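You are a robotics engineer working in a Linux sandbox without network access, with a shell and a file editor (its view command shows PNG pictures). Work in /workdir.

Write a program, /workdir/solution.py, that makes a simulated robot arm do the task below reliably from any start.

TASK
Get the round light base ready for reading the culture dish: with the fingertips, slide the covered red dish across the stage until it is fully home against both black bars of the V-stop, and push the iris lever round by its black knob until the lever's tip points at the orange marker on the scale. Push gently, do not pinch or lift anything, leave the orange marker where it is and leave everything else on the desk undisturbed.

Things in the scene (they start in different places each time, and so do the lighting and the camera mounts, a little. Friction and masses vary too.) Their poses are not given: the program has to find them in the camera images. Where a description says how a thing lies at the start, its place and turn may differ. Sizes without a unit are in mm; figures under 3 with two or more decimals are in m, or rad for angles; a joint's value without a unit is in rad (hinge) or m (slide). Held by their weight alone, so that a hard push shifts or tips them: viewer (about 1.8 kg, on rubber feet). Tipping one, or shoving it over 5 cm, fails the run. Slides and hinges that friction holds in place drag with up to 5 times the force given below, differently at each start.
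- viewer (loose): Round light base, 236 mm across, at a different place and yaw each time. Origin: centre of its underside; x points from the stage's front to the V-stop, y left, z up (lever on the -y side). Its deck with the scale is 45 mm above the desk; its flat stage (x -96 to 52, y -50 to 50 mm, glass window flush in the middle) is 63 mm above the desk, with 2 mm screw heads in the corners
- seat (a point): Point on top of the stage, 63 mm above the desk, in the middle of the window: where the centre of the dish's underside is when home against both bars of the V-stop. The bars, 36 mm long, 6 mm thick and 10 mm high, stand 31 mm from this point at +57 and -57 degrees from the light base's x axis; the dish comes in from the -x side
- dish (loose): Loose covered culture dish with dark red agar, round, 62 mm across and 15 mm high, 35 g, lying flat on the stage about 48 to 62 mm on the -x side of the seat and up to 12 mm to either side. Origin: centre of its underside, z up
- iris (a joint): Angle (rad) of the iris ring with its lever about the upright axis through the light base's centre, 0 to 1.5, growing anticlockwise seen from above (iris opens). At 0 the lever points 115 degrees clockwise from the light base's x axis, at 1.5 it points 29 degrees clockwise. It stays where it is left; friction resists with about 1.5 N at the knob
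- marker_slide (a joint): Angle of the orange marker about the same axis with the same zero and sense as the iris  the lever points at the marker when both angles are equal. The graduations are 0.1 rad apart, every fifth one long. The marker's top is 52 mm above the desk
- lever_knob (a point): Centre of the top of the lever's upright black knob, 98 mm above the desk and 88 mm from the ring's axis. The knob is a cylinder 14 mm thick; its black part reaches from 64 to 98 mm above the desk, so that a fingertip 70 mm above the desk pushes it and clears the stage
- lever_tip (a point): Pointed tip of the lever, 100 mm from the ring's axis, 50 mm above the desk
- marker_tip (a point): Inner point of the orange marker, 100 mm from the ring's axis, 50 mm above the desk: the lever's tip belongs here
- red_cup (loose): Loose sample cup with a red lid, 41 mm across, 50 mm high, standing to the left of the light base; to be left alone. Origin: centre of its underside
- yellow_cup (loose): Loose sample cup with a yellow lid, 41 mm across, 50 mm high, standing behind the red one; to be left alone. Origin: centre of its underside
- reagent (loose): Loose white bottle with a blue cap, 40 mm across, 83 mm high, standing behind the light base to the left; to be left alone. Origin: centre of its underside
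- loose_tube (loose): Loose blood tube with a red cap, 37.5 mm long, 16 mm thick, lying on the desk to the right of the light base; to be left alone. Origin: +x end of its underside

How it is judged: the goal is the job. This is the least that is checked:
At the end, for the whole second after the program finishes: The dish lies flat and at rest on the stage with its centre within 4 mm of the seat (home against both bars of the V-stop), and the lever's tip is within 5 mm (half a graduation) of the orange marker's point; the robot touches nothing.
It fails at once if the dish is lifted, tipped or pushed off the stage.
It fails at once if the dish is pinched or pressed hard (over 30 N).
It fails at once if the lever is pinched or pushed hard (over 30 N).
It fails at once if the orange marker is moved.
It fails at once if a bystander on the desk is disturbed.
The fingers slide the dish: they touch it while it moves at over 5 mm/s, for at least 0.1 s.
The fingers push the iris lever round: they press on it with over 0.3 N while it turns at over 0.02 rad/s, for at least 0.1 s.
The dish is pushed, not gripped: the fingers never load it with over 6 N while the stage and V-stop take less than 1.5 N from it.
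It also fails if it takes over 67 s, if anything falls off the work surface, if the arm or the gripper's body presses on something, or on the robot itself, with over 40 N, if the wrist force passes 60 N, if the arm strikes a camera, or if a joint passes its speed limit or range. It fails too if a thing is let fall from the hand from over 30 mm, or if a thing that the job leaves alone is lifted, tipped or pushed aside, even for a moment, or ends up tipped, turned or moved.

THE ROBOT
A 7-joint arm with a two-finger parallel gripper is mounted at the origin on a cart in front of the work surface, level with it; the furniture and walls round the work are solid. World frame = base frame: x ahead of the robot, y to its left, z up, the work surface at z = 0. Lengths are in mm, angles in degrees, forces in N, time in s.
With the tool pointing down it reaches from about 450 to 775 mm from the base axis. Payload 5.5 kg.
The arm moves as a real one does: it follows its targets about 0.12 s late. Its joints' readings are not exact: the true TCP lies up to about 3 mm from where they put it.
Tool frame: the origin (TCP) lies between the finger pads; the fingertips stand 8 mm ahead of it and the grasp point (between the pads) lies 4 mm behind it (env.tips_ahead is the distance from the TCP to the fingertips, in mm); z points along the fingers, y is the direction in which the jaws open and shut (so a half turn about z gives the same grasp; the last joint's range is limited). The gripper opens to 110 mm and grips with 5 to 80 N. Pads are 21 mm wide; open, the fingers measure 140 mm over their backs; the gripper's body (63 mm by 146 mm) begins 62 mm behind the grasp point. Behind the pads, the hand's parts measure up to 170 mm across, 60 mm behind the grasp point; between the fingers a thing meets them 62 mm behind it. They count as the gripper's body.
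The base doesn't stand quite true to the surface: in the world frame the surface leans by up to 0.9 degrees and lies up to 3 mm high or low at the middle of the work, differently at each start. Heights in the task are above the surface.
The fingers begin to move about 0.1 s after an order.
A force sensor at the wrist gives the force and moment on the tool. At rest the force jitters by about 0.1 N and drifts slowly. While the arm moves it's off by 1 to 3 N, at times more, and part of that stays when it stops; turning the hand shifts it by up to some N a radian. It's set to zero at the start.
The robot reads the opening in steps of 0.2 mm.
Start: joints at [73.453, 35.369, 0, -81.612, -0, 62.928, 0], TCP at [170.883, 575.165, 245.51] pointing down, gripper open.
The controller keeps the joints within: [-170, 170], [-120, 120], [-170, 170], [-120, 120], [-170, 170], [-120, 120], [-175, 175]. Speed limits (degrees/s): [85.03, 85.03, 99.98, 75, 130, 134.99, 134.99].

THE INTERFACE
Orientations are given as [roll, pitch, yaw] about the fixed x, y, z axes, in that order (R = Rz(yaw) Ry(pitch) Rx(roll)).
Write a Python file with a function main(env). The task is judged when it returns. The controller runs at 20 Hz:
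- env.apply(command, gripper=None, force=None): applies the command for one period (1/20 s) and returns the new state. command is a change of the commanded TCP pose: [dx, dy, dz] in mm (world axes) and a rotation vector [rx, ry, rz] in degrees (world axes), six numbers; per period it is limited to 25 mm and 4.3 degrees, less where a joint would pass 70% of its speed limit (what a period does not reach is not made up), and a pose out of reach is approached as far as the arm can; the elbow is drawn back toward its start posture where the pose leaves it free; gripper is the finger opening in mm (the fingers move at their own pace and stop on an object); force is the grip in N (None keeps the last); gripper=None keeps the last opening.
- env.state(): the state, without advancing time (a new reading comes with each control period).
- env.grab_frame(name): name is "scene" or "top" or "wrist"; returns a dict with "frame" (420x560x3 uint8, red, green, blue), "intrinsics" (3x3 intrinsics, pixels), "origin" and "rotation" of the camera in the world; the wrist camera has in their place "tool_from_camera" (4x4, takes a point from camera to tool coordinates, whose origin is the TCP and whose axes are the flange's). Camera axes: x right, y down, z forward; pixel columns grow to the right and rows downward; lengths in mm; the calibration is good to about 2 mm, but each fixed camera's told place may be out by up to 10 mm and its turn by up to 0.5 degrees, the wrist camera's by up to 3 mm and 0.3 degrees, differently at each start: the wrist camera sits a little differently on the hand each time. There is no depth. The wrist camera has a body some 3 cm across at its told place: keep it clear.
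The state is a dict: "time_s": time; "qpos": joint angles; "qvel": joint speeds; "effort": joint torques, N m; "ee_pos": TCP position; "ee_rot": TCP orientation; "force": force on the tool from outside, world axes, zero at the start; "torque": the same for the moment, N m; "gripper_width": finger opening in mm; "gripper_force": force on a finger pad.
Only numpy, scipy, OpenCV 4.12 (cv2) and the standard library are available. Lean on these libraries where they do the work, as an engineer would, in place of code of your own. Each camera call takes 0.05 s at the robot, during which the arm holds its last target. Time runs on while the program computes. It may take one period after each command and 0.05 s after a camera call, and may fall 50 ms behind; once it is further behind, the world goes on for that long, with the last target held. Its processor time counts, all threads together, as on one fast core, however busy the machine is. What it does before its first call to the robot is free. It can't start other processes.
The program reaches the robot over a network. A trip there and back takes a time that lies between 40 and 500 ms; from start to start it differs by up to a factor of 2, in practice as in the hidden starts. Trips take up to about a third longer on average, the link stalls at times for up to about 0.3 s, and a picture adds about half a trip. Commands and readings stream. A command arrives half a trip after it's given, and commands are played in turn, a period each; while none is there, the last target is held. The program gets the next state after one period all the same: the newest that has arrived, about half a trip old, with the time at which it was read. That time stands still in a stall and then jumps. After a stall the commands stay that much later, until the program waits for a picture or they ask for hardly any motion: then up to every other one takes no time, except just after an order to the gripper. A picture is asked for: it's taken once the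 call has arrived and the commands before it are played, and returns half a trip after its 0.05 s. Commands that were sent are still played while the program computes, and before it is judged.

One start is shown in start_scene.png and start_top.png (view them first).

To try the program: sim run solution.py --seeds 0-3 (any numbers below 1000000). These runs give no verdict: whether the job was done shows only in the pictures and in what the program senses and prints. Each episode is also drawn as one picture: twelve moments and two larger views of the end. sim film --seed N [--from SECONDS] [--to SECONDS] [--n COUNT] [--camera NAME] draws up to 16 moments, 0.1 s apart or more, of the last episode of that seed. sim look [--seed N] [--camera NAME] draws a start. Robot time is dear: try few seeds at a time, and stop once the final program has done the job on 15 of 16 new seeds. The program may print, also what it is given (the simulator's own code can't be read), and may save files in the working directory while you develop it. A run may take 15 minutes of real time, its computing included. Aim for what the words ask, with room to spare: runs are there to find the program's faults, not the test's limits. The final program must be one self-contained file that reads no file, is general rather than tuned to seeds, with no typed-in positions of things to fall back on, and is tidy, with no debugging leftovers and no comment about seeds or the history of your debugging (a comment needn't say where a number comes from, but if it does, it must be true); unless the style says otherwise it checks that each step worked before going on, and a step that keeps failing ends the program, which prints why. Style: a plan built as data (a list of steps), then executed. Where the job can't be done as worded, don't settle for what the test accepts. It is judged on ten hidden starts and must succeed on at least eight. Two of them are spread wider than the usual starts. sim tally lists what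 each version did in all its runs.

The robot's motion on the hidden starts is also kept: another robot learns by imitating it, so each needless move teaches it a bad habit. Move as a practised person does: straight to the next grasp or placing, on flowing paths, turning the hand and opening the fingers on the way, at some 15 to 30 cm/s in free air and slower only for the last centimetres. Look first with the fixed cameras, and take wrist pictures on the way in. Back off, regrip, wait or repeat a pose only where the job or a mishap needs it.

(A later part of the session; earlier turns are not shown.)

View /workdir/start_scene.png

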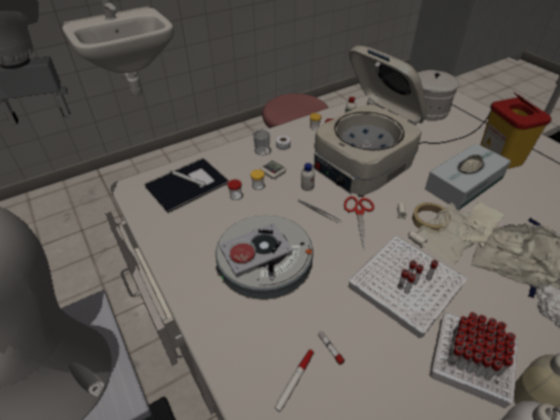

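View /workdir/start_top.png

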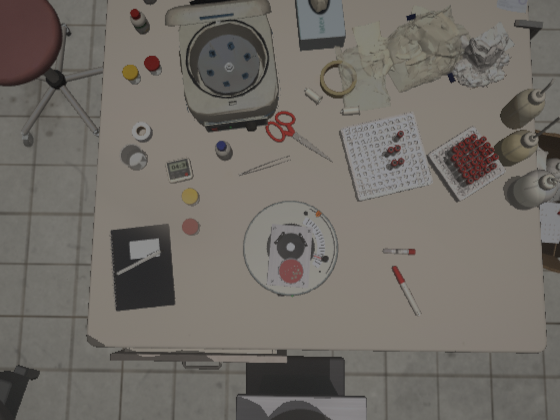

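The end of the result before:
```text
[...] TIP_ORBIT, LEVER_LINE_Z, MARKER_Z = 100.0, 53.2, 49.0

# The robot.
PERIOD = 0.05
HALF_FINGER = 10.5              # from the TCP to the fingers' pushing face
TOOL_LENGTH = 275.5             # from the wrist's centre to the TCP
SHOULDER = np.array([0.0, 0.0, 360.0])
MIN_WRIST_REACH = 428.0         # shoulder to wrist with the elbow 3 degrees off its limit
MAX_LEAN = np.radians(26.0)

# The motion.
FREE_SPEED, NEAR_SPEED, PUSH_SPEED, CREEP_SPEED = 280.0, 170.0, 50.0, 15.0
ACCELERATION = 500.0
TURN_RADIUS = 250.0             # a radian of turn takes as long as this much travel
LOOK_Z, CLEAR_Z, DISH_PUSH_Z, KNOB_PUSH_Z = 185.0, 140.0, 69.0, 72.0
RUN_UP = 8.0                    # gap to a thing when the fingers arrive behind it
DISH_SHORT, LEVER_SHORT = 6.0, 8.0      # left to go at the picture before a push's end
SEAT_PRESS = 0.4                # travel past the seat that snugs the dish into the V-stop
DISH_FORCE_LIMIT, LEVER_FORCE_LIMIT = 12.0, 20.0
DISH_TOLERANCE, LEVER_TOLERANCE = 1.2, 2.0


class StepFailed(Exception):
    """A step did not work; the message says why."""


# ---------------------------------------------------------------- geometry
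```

```bash
cd /workdir; sim run solution.py --seeds 100-103
```

```text
seed 100: ran (14.04 s, 0.27 s of it while the program computed)
  peaks (forces smoothed over 0.04 s; joint_speed as a share of its limit): {'wrist_N': 5.04, 'joint_speed': 0.24}
  printed:
    Done: the dish is 0.1 mm from the seat, the lever's tip 0.2 mm from the marker.
seed 101: ran (14.09 s, 0.23 s of it while the program computed)
  peaks (forces smoothed over 0.04 s; joint_speed as a share of its limit): {'wrist_N': 2.39, 'joint_speed': 0.26}
  printed:
    Done: the dish is 0.1 mm from the seat, the lever's tip 0.1 mm from the marker.
seed 102: ran (13.85 s, 0.33 s of it while the program computed)
  peaks (forces smoothed over 0.04 s; joint_speed as a share of its limit): {'wrist_N': 4.91, 'joint_speed': 0.23}
  printed:
    Done: the dish is 0.1 mm from the seat, the lever's tip 0.0 mm from the marker.
seed 103: ran (15.07 s, 0.34 s of it while the program computed)
  peaks (forces smoothed over 0.04 s; joint_speed as a share of its limit): {'wrist_N': 5.52, 'joint_speed': 0.31}
  printed:
    Done: the dish is 0.1 mm from the seat, the lever's tip 0.2 mm from the marker.
seed 100 drawn, picture: /workdir/pics/film_11_100.png
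seed 101 drawn, picture: /workdir/pics/film_11_101.png
seed 102 drawn, picture: /workdir/pics/film_11_102.png
seed 103 drawn, picture: /workdir/pics/film_11_103.png
4 run
```

```bash
cd /workdir; cat > ends.py <<'E'
import cv2,numpy as np,sys,glob
t=[cv2.resize(cv2.imread(glob.glob(f'pics/film_*_{s}.png')[0])[675:1035,:400],None,fx=1.2,fy=1.2,interpolation=cv2.INTER_CUBIC) for s in range(int(sys.argv[1]),int(sys.argv[2])+1)]
cv2.imwrite('d/v.png',np.vstack([np.hstack(t[i:i+4]) for i in range(0,len(t),4)]))
E
python ends.py 100 103
```

View /workdir/d/v.png

View /workdir/pics/film_11_103.png

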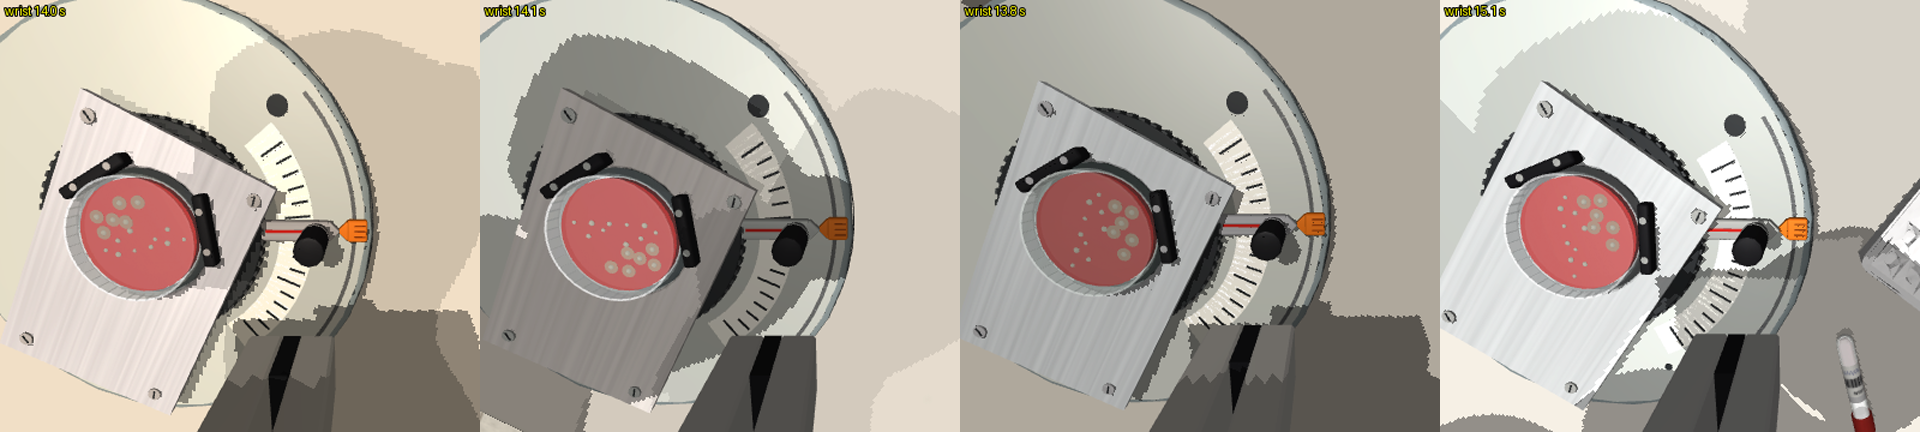

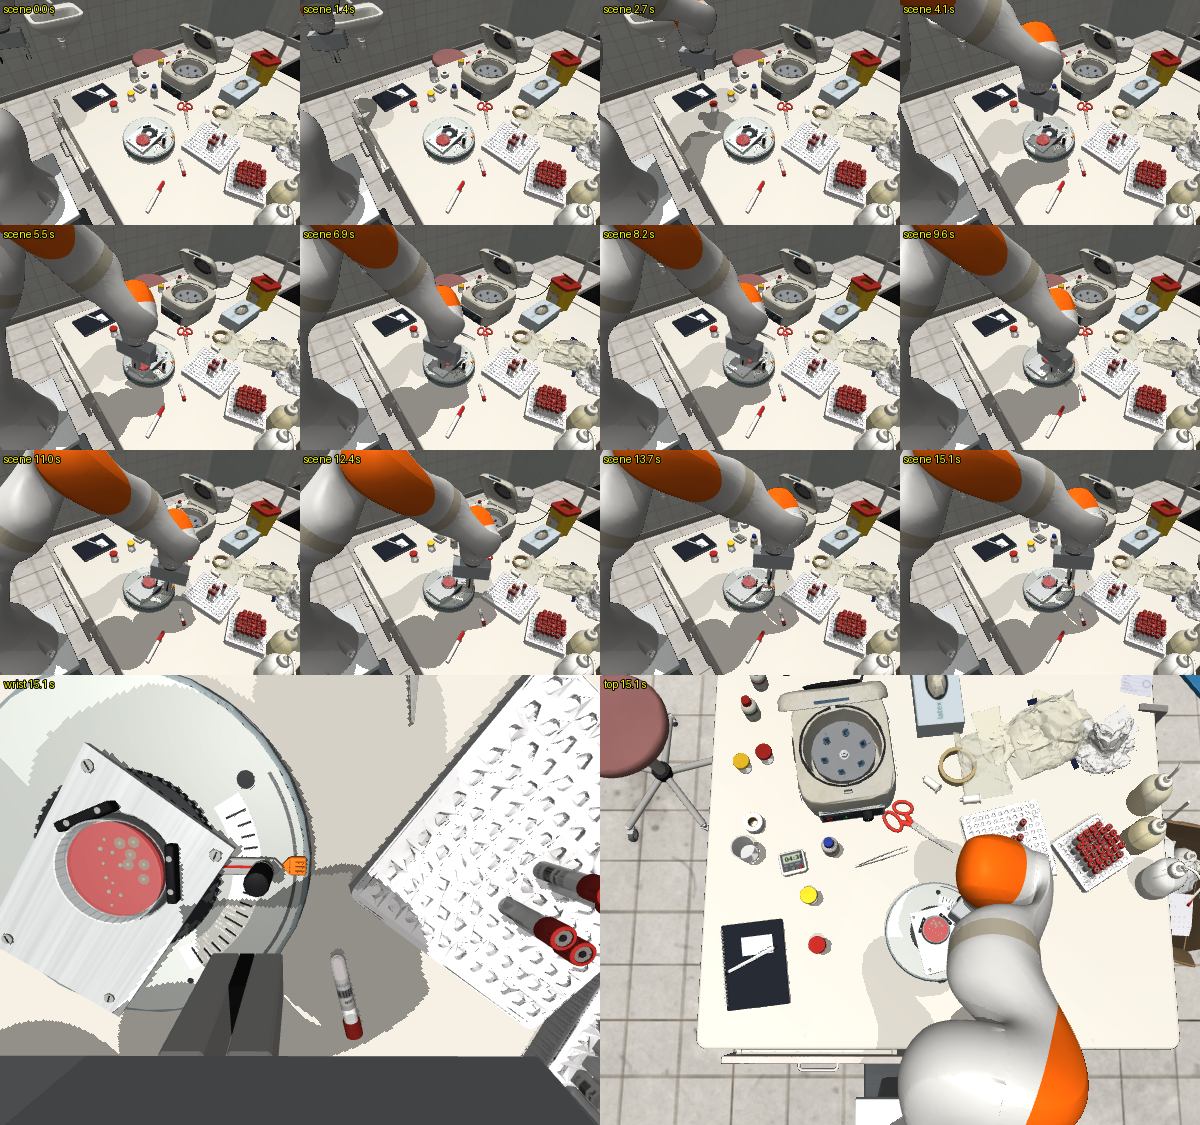

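```bash
cd /workdir; for r in 104-107 108-111 112-115; do sim run solution.py --seeds $r | grep -v -e drawn -e printed: | tee d/out.txt; [ $(grep -c Done d/out.txt) = 4 ] || break; done; python ends.py 104 115; sim tally
```

View /workdir/d/v.png

```text
seed 104: ran (14.13 s, 0.19 s of it while the program computed)
  peaks (forces smoothed over 0.04 s; joint_speed as a share of its limit): {'wrist_N': 3.52, 'joint_speed': 0.24}
    Done: the dish is 0.0 mm from the seat, the lever's tip 0.3 mm from the marker.
seed 105: ran (14.57 s, 0.27 s of it while the program computed)
  peaks (forces smoothed over 0.04 s; joint_speed as a share of its limit): {'wrist_N': 3.84, 'joint_speed': 0.27}
    Done: the dish is 0.1 mm from the seat, the lever's tip 0.2 mm from the marker.
seed 106: ran (14.16 s, 0.26 s of it while the program computed)
  peaks (forces smoothed over 0.04 s; joint_speed as a share of its limit): {'wrist_N': 3.71, 'joint_speed': 0.26}
    Done: the dish is 0.3 mm from the seat, the lever's tip 0.1 mm from the marker.
seed 107: ran (15.65 s, 0.29 s of it while the program computed)
  peaks (forces smoothed over 0.04 s; joint_speed as a share of its limit): {'wrist_N': 3.98, 'joint_speed': 0.28}
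    Done: the dish is 0.1 mm from the seat, the lever's tip 0.2 mm from the marker.
4 run
seed 108: ran (15.14 s, 0.22 s of it while the program computed)
  peaks (forces smoothed over 0.04 s; joint_speed as a share of its limit): {'wrist_N': 4.45, 'joint_speed': 0.29}
    Done: the dish is 0.0 mm from the seat, the lever's tip 0.1 mm from the marker.
seed 109: ran (15.08 s, 0.3 s of it while the program computed)
  peaks (forces smoothed over 0.04 s; joint_speed as a share of its limit): {'wrist_N': 2.55, 'joint_speed': 0.29}
    Done: the dish is 0.2 mm from the seat, the lever's tip 0.5 mm from the marker.
seed 110: ran (15.37 s, 0.16 s of it while the program computed)
  peaks (forces smoothed over 0.04 s; joint_speed as a share of its limit): {'wrist_N': 2.76, 'joint_speed': 0.3}
    Done: the dish is 0.3 mm from the seat, the lever's tip 0.1 mm from the marker.
seed 111: ran (14.11 s, 0.17 s of it while the program computed)
  peaks (forces smoothed over 0.04 s; joint_speed as a share of its limit): {'wrist_N': 2.46, 'joint_speed': 0.27}
    Done: the dish is 0.1 mm from the seat, the lever's tip 0.1 mm from the marker.
4 run
seed 112: ran (15.72 s, 0.2 s of it while the program computed)
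  peaks (forces smoothed over 0.04 s; joint_speed as a share of its limit): {'wrist_N': 4.52, 'joint_speed': 0.29}
    Done: the dish is 0.1 mm from the seat, the lever's tip 0.1 mm from the marker.
seed 113: ran (15.09 s, 0.12 s of it while the program computed)
  peaks (forces smoothed over 0.04 s; joint_speed as a share of its limit): {'wrist_N': 4.0, 'joint_speed': 0.25}
    Done: the dish is 0.0 mm from the seat, the lever's tip 0.4 mm from the marker.
seed 114: ran (13.57 s, 0.16 s of it while the program computed)
  peaks (forces smoothed over 0.04 s; joint_speed as a share of its limit): {'wrist_N': 3.29, 'joint_speed': 0.28}
    Done: the dish is 0.1 mm from the seat, the lever's tip 0.1 mm from the marker.
seed 115: ran (14.73 s, 0.08 s of it while the program computed)
  peaks (forces smoothed over 0.04 s; joint_speed as a share of its limit): {'wrist_N': 4.47, 'joint_speed': 0.3}
    Done: the dish is 0.1 mm from the seat, the lever's tip 0.3 mm from the marker.
4 run
version 1, probe.py: 1 runs, on seeds 0; peak wrist force 0 N, highest fall 0 mm, largest shift of a thing to be left alone 0 mm
version 2, probe.py: 1 runs, on seeds 0; peak wrist force 1 N, highest fall 0 mm, largest shift of a thing to be left alone 0 mm
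version 3, dev.py: 1 runs, on seeds 0; peak wrist force 3 N, highest fall 0 mm, largest shift of a thing to be left alone 0 mm
version 4, dev.py: 3 runs, on seeds 11,13,24; peak wrist force 6 N, highest fall 0 mm, largest shift of a thing to be left alone 0 mm
version 5, dev.py: 1 runs, on seeds 17; peak wrist force 4 N, highest fall 0 mm, largest shift of a thing to be left alone 0 mm
version 6, solution.py as it stands: 16 runs, on seeds 100-115; peak wrist force 6 N, highest fall 0 mm, largest shift of a thing to be left alone 0 mm
```

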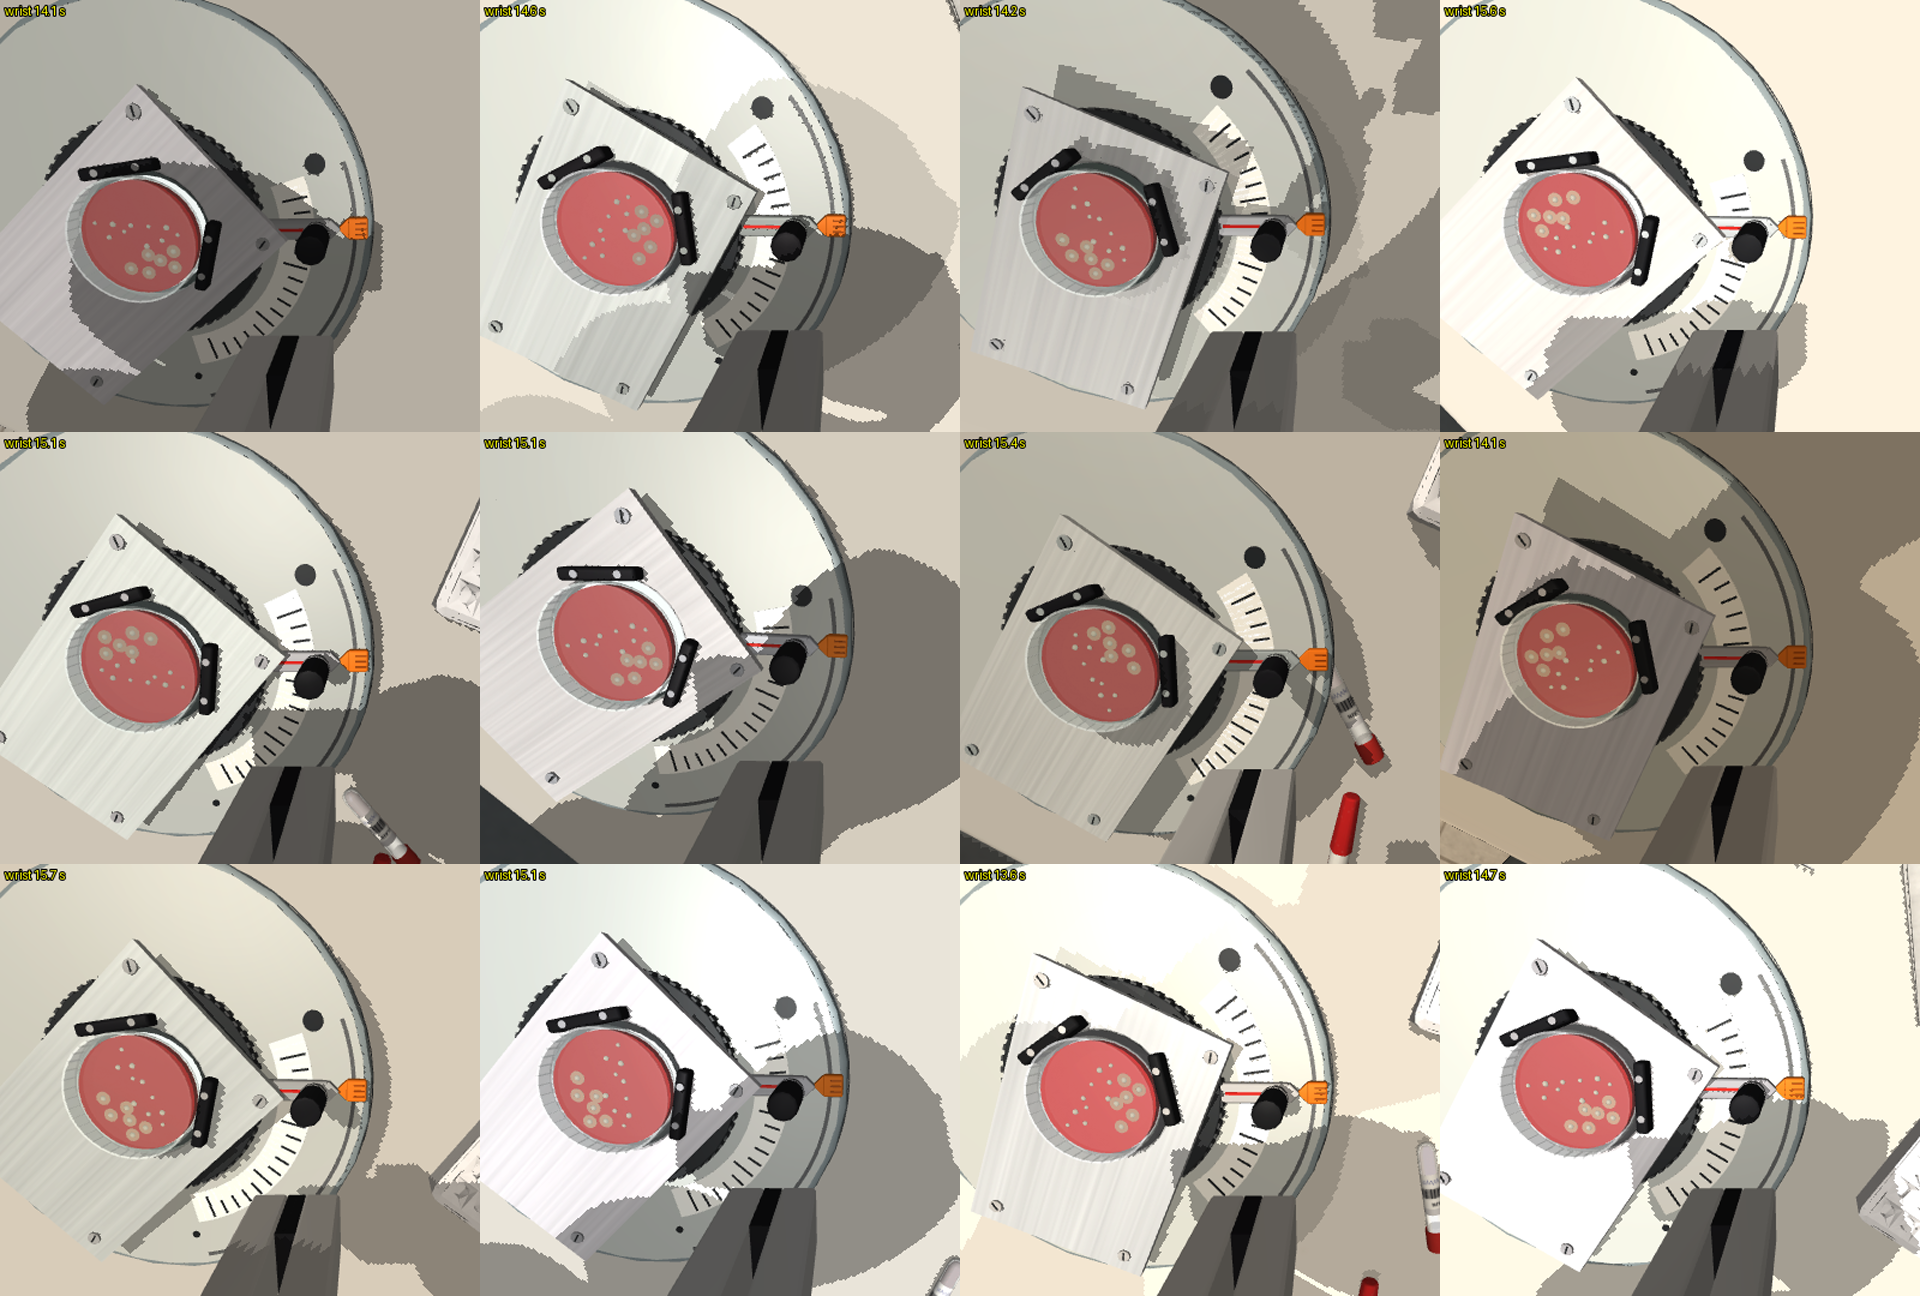

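```bash
cd /workdir; mkdir -p dev && mv cal.py dev.py devtail.py dot.py ends.py occ.py off.py probe.py rep.py rng.py show.py sweep.py tri.py v.py d dev/; grep -n -i -E "seed|debug|open\(|pickle" solution.py; sed -n '330,500p' solution.py; ls
```

```text


def line(start, end):
    return np.linspace(start, end, 40)


def timed(start, legs):
    """One pose per control period along legs (path, top speed of the toe), from rest to rest."""
    path = np.vstack([start] + [path for path, _ in legs])
    tops = np.concatenate([np.broadcast_to(top, len(path)) for path, top in legs])
    steps = np.diff(path, axis=0) * [1, 1, 1, TURN_RADIUS, TURN_RADIUS]
    moves = np.linalg.norm(steps, axis=1) > 1e-6
    path, steps, tops = path[np.r_[True, moves]], steps[moves], tops[moves]
    if len(steps) < 2:
        return path[-1:]
    lengths, travels = np.linalg.norm(steps, axis=1), np.linalg.norm(steps[:, :3], axis=1)
    speed = np.r_[0.0, np.minimum(tops * lengths / (travels + 1e-9), FREE_SPEED)[:-1], 0.0]
    for i, length in enumerate(lengths):
        speed[i + 1] = min(speed[i + 1], np.sqrt(speed[i] ** 2 + 2 * ACCELERATION * length))
    for i, length in reversed(list(enumerate(lengths))):
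        speed[i] = min(speed[i], np.sqrt(speed[i + 1] ** 2 + 2 * ACCELERATION * length))
    times = np.r_[0, np.cumsum(2 * lengths / (speed[1:] + speed[:-1]))]
    # Averaging over three periods eases the changes of speed.
    ticks = np.arange(-PERIOD, times[-1] + 3 * PERIOD, PERIOD)
    return np.column_stack([np.convolve(np.interp(ticks, times, column), np.ones(3) / 3, "valid")
                            for column in path.T])


class Arm:
    """Moves the hand through poses [x, y, z, heading, lean].

    x, y, z is the toe: the middle of the lower edge of the fingers' pushing face, which is on the
    wrist camera's side. The heading is where that face looks; a lean tips the hand forward over it.
    """

    def __init__(self, env):
        self.env = env
        self.toe = np.array([-HALF_FINGER, 0.0, env.tips_ahead])
        self.state = env.state()
        self.opening = None
        self.resync()

    def resync(self):
        """Take the pose at which the arm rests as the commanded one."""
        self.position = np.array(self.state["ee_pos"], float)
        self.rotation = Rotation.from_euler("xyz", self.state["ee_rot"], degrees=True)
        ahead = self.rotation.apply([-1, 0, 0])
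        self.pose = np.r_[self.position + self.rotation.apply(self.toe),
                          bearing_of(ahead), -np.arcsin(ahead[2])]

    def tool(self, poses):
        """TCP position and orientation for hand poses."""
        rotation = Rotation.from_euler("ZY", poses[..., 3:] + [0, np.pi])
        return poses[..., :3] - rotation.apply(self.toe), rotation

    def can_reach(self, poses):
        position, rotation = self.tool(poses)
        wrist = position - rotation.apply([0, 0, TOOL_LENGTH])
        return np.linalg.norm(wrist - SHOULDER, axis=-1).min() >= MIN_WRIST_REACH

    def least_leaning(self, legs_for):
        """The legs for the smallest lean that keeps the wrist far enough from the shoulder."""
        for lean in span(0.0, MAX_LEAN, 0.01):
            legs = legs_for(lean)
            if self.can_reach(np.vstack([path for path, _ in legs])):
                return legs
        raise StepFailed("the light base stands too close to the robot")

    def follow(self, legs, force_limit=np.inf):
        """Run through legs (path, top speed) in one motion; a lasting excess of force stops it."""
        resting_force, excesses = np.array(self.state["force"]), 0
        for pose in timed(self.pose, legs):
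            self.command(pose)
            too_hard = np.linalg.norm(self.state["force"] - resting_force) > force_limit
            excesses = excesses + 1 if too_hard else 0
            if excesses == 3:
                raise StepFailed(f"the fingers met more than {force_limit:.0f} N")

    def command(self, pose):
        position, rotation = self.tool(pose)
        turn = (rotation * self.rotation.inv()).as_rotvec(degrees=True)
        self.state = self.env.apply(np.r_[position - self.position, turn], gripper=self.opening)
        self.pose, self.position, self.rotation, self.opening = pose, position, rotation, None

    def fixed_view(self, name):
        shot = self.env.grab_frame(name)
        self.state = self.env.state()
        axes = Rotation.from_euler("xyz", shot["rotation"], degrees=True).as_matrix()
        return View(shot, axes, shot["origin"])

    def wrist_view(self):
        """A wrist picture, once the lagging arm has caught up with its commands."""
        for _ in range(2):
            self.command(self.pose)
        shot = self.env.grab_frame("wrist")
        self.state = self.env.state()
        for _ in range(12):
            if np.abs(self.state["qvel"]).max() < 0.6:
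                break
            self.command(self.pose)
        flange = Rotation.from_euler("xyz", self.state["ee_rot"], degrees=True).as_matrix()
        mount = shot["tool_from_camera"]
        return View(shot, flange @ mount[:3, :3], self.state["ee_pos"] + flange @ mount[:3, 3])


# ---------------------------------------------------------------- the job

def dish_stand_off(lean):
    """From the toe to the centre of a dish whose lid touches the leaning face."""
    return DISH_R + (DISH_TOP_Z - DISH_PUSH_Z) * np.tan(lean)


class Job:
    """What is known of the scene, with the actions and checks that the plan is made of."""

    def __init__(self, env):
        self.arm = Arm(env)
        self.base = None            # Frame
        self.dish = None            # base frame
        self.lever = None           # bearings in the base frame
        self.marker = None
        self.face_error = 0.0       # how far ahead of the toe the wrist camera sees the face push
        self.touching = None        # what the fingers stand against

    # -- poses

    def behind_dish(self, dish, heading, lean):
        """The hand pose that just touches a dish at this place."""
        toe = self.base.to_world([dish[0], dish[1], DISH_PUSH_Z])
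        return shifted(np.r_[toe, heading, lean], -dish_stand_off(lean))

    def knob_arc(self, first, last, sense, lean):
        """Hand poses that touch the knob from one bearing to another, to turn it in this sense.

        The pushing face turns it anticlockwise, the face opposite clockwise.
        """
        if sense > 0:
            ahead = -KNOB_R - (KNOB_TOP_Z - KNOB_PUSH_Z) * np.tan(lean)
        else:
            ahead = KNOB_R + 2 * HALF_FINGER * np.cos(lean)
        bearings = np.linspace(first, last, 60)
        headings = self.base.yaw + bearings + np.pi / 2
        knobs = self.base.to_world(polar(KNOB_ORBIT, bearings, KNOB_PUSH_Z))
        toes = knobs + (ahead - self.face_error) * direction(headings)
        return np.column_stack([toes, headings, np.full(len(toes), lean)])

    def dish_gap(self):
        return np.hypot(*self.dish[:2])

    def lever_gap(self):
        return (self.marker - self.lever) * TIP_ORBIT

    # -- looking

    def survey(self):
        view = self.arm.fixed_view("top")
        self.base, dish = find_base_from_afar(view)
        self.dish = self.base.to_local(dish)
        self.marker = find_marker(view, self.base)

    def measure_base(self):
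        view = self.arm.wrist_view()
        self.arm.resync()
        score, guess = search_base(view, self.base.turned(span(-9, 9, 3)), reach=40, cell=2.0)
        if score < 0.5:
            raise StepFailed("the stage is not in the wrist picture")
        base = fit_base(view, guess)
        self.dish = find_dish(view, base, self.dish)
        self.lever = find_lever(view, base)
        self.marker += self.base.yaw - base.yaw
        self.base = base
dev
pics
solution.py
start_scene.png
start_top.png
```

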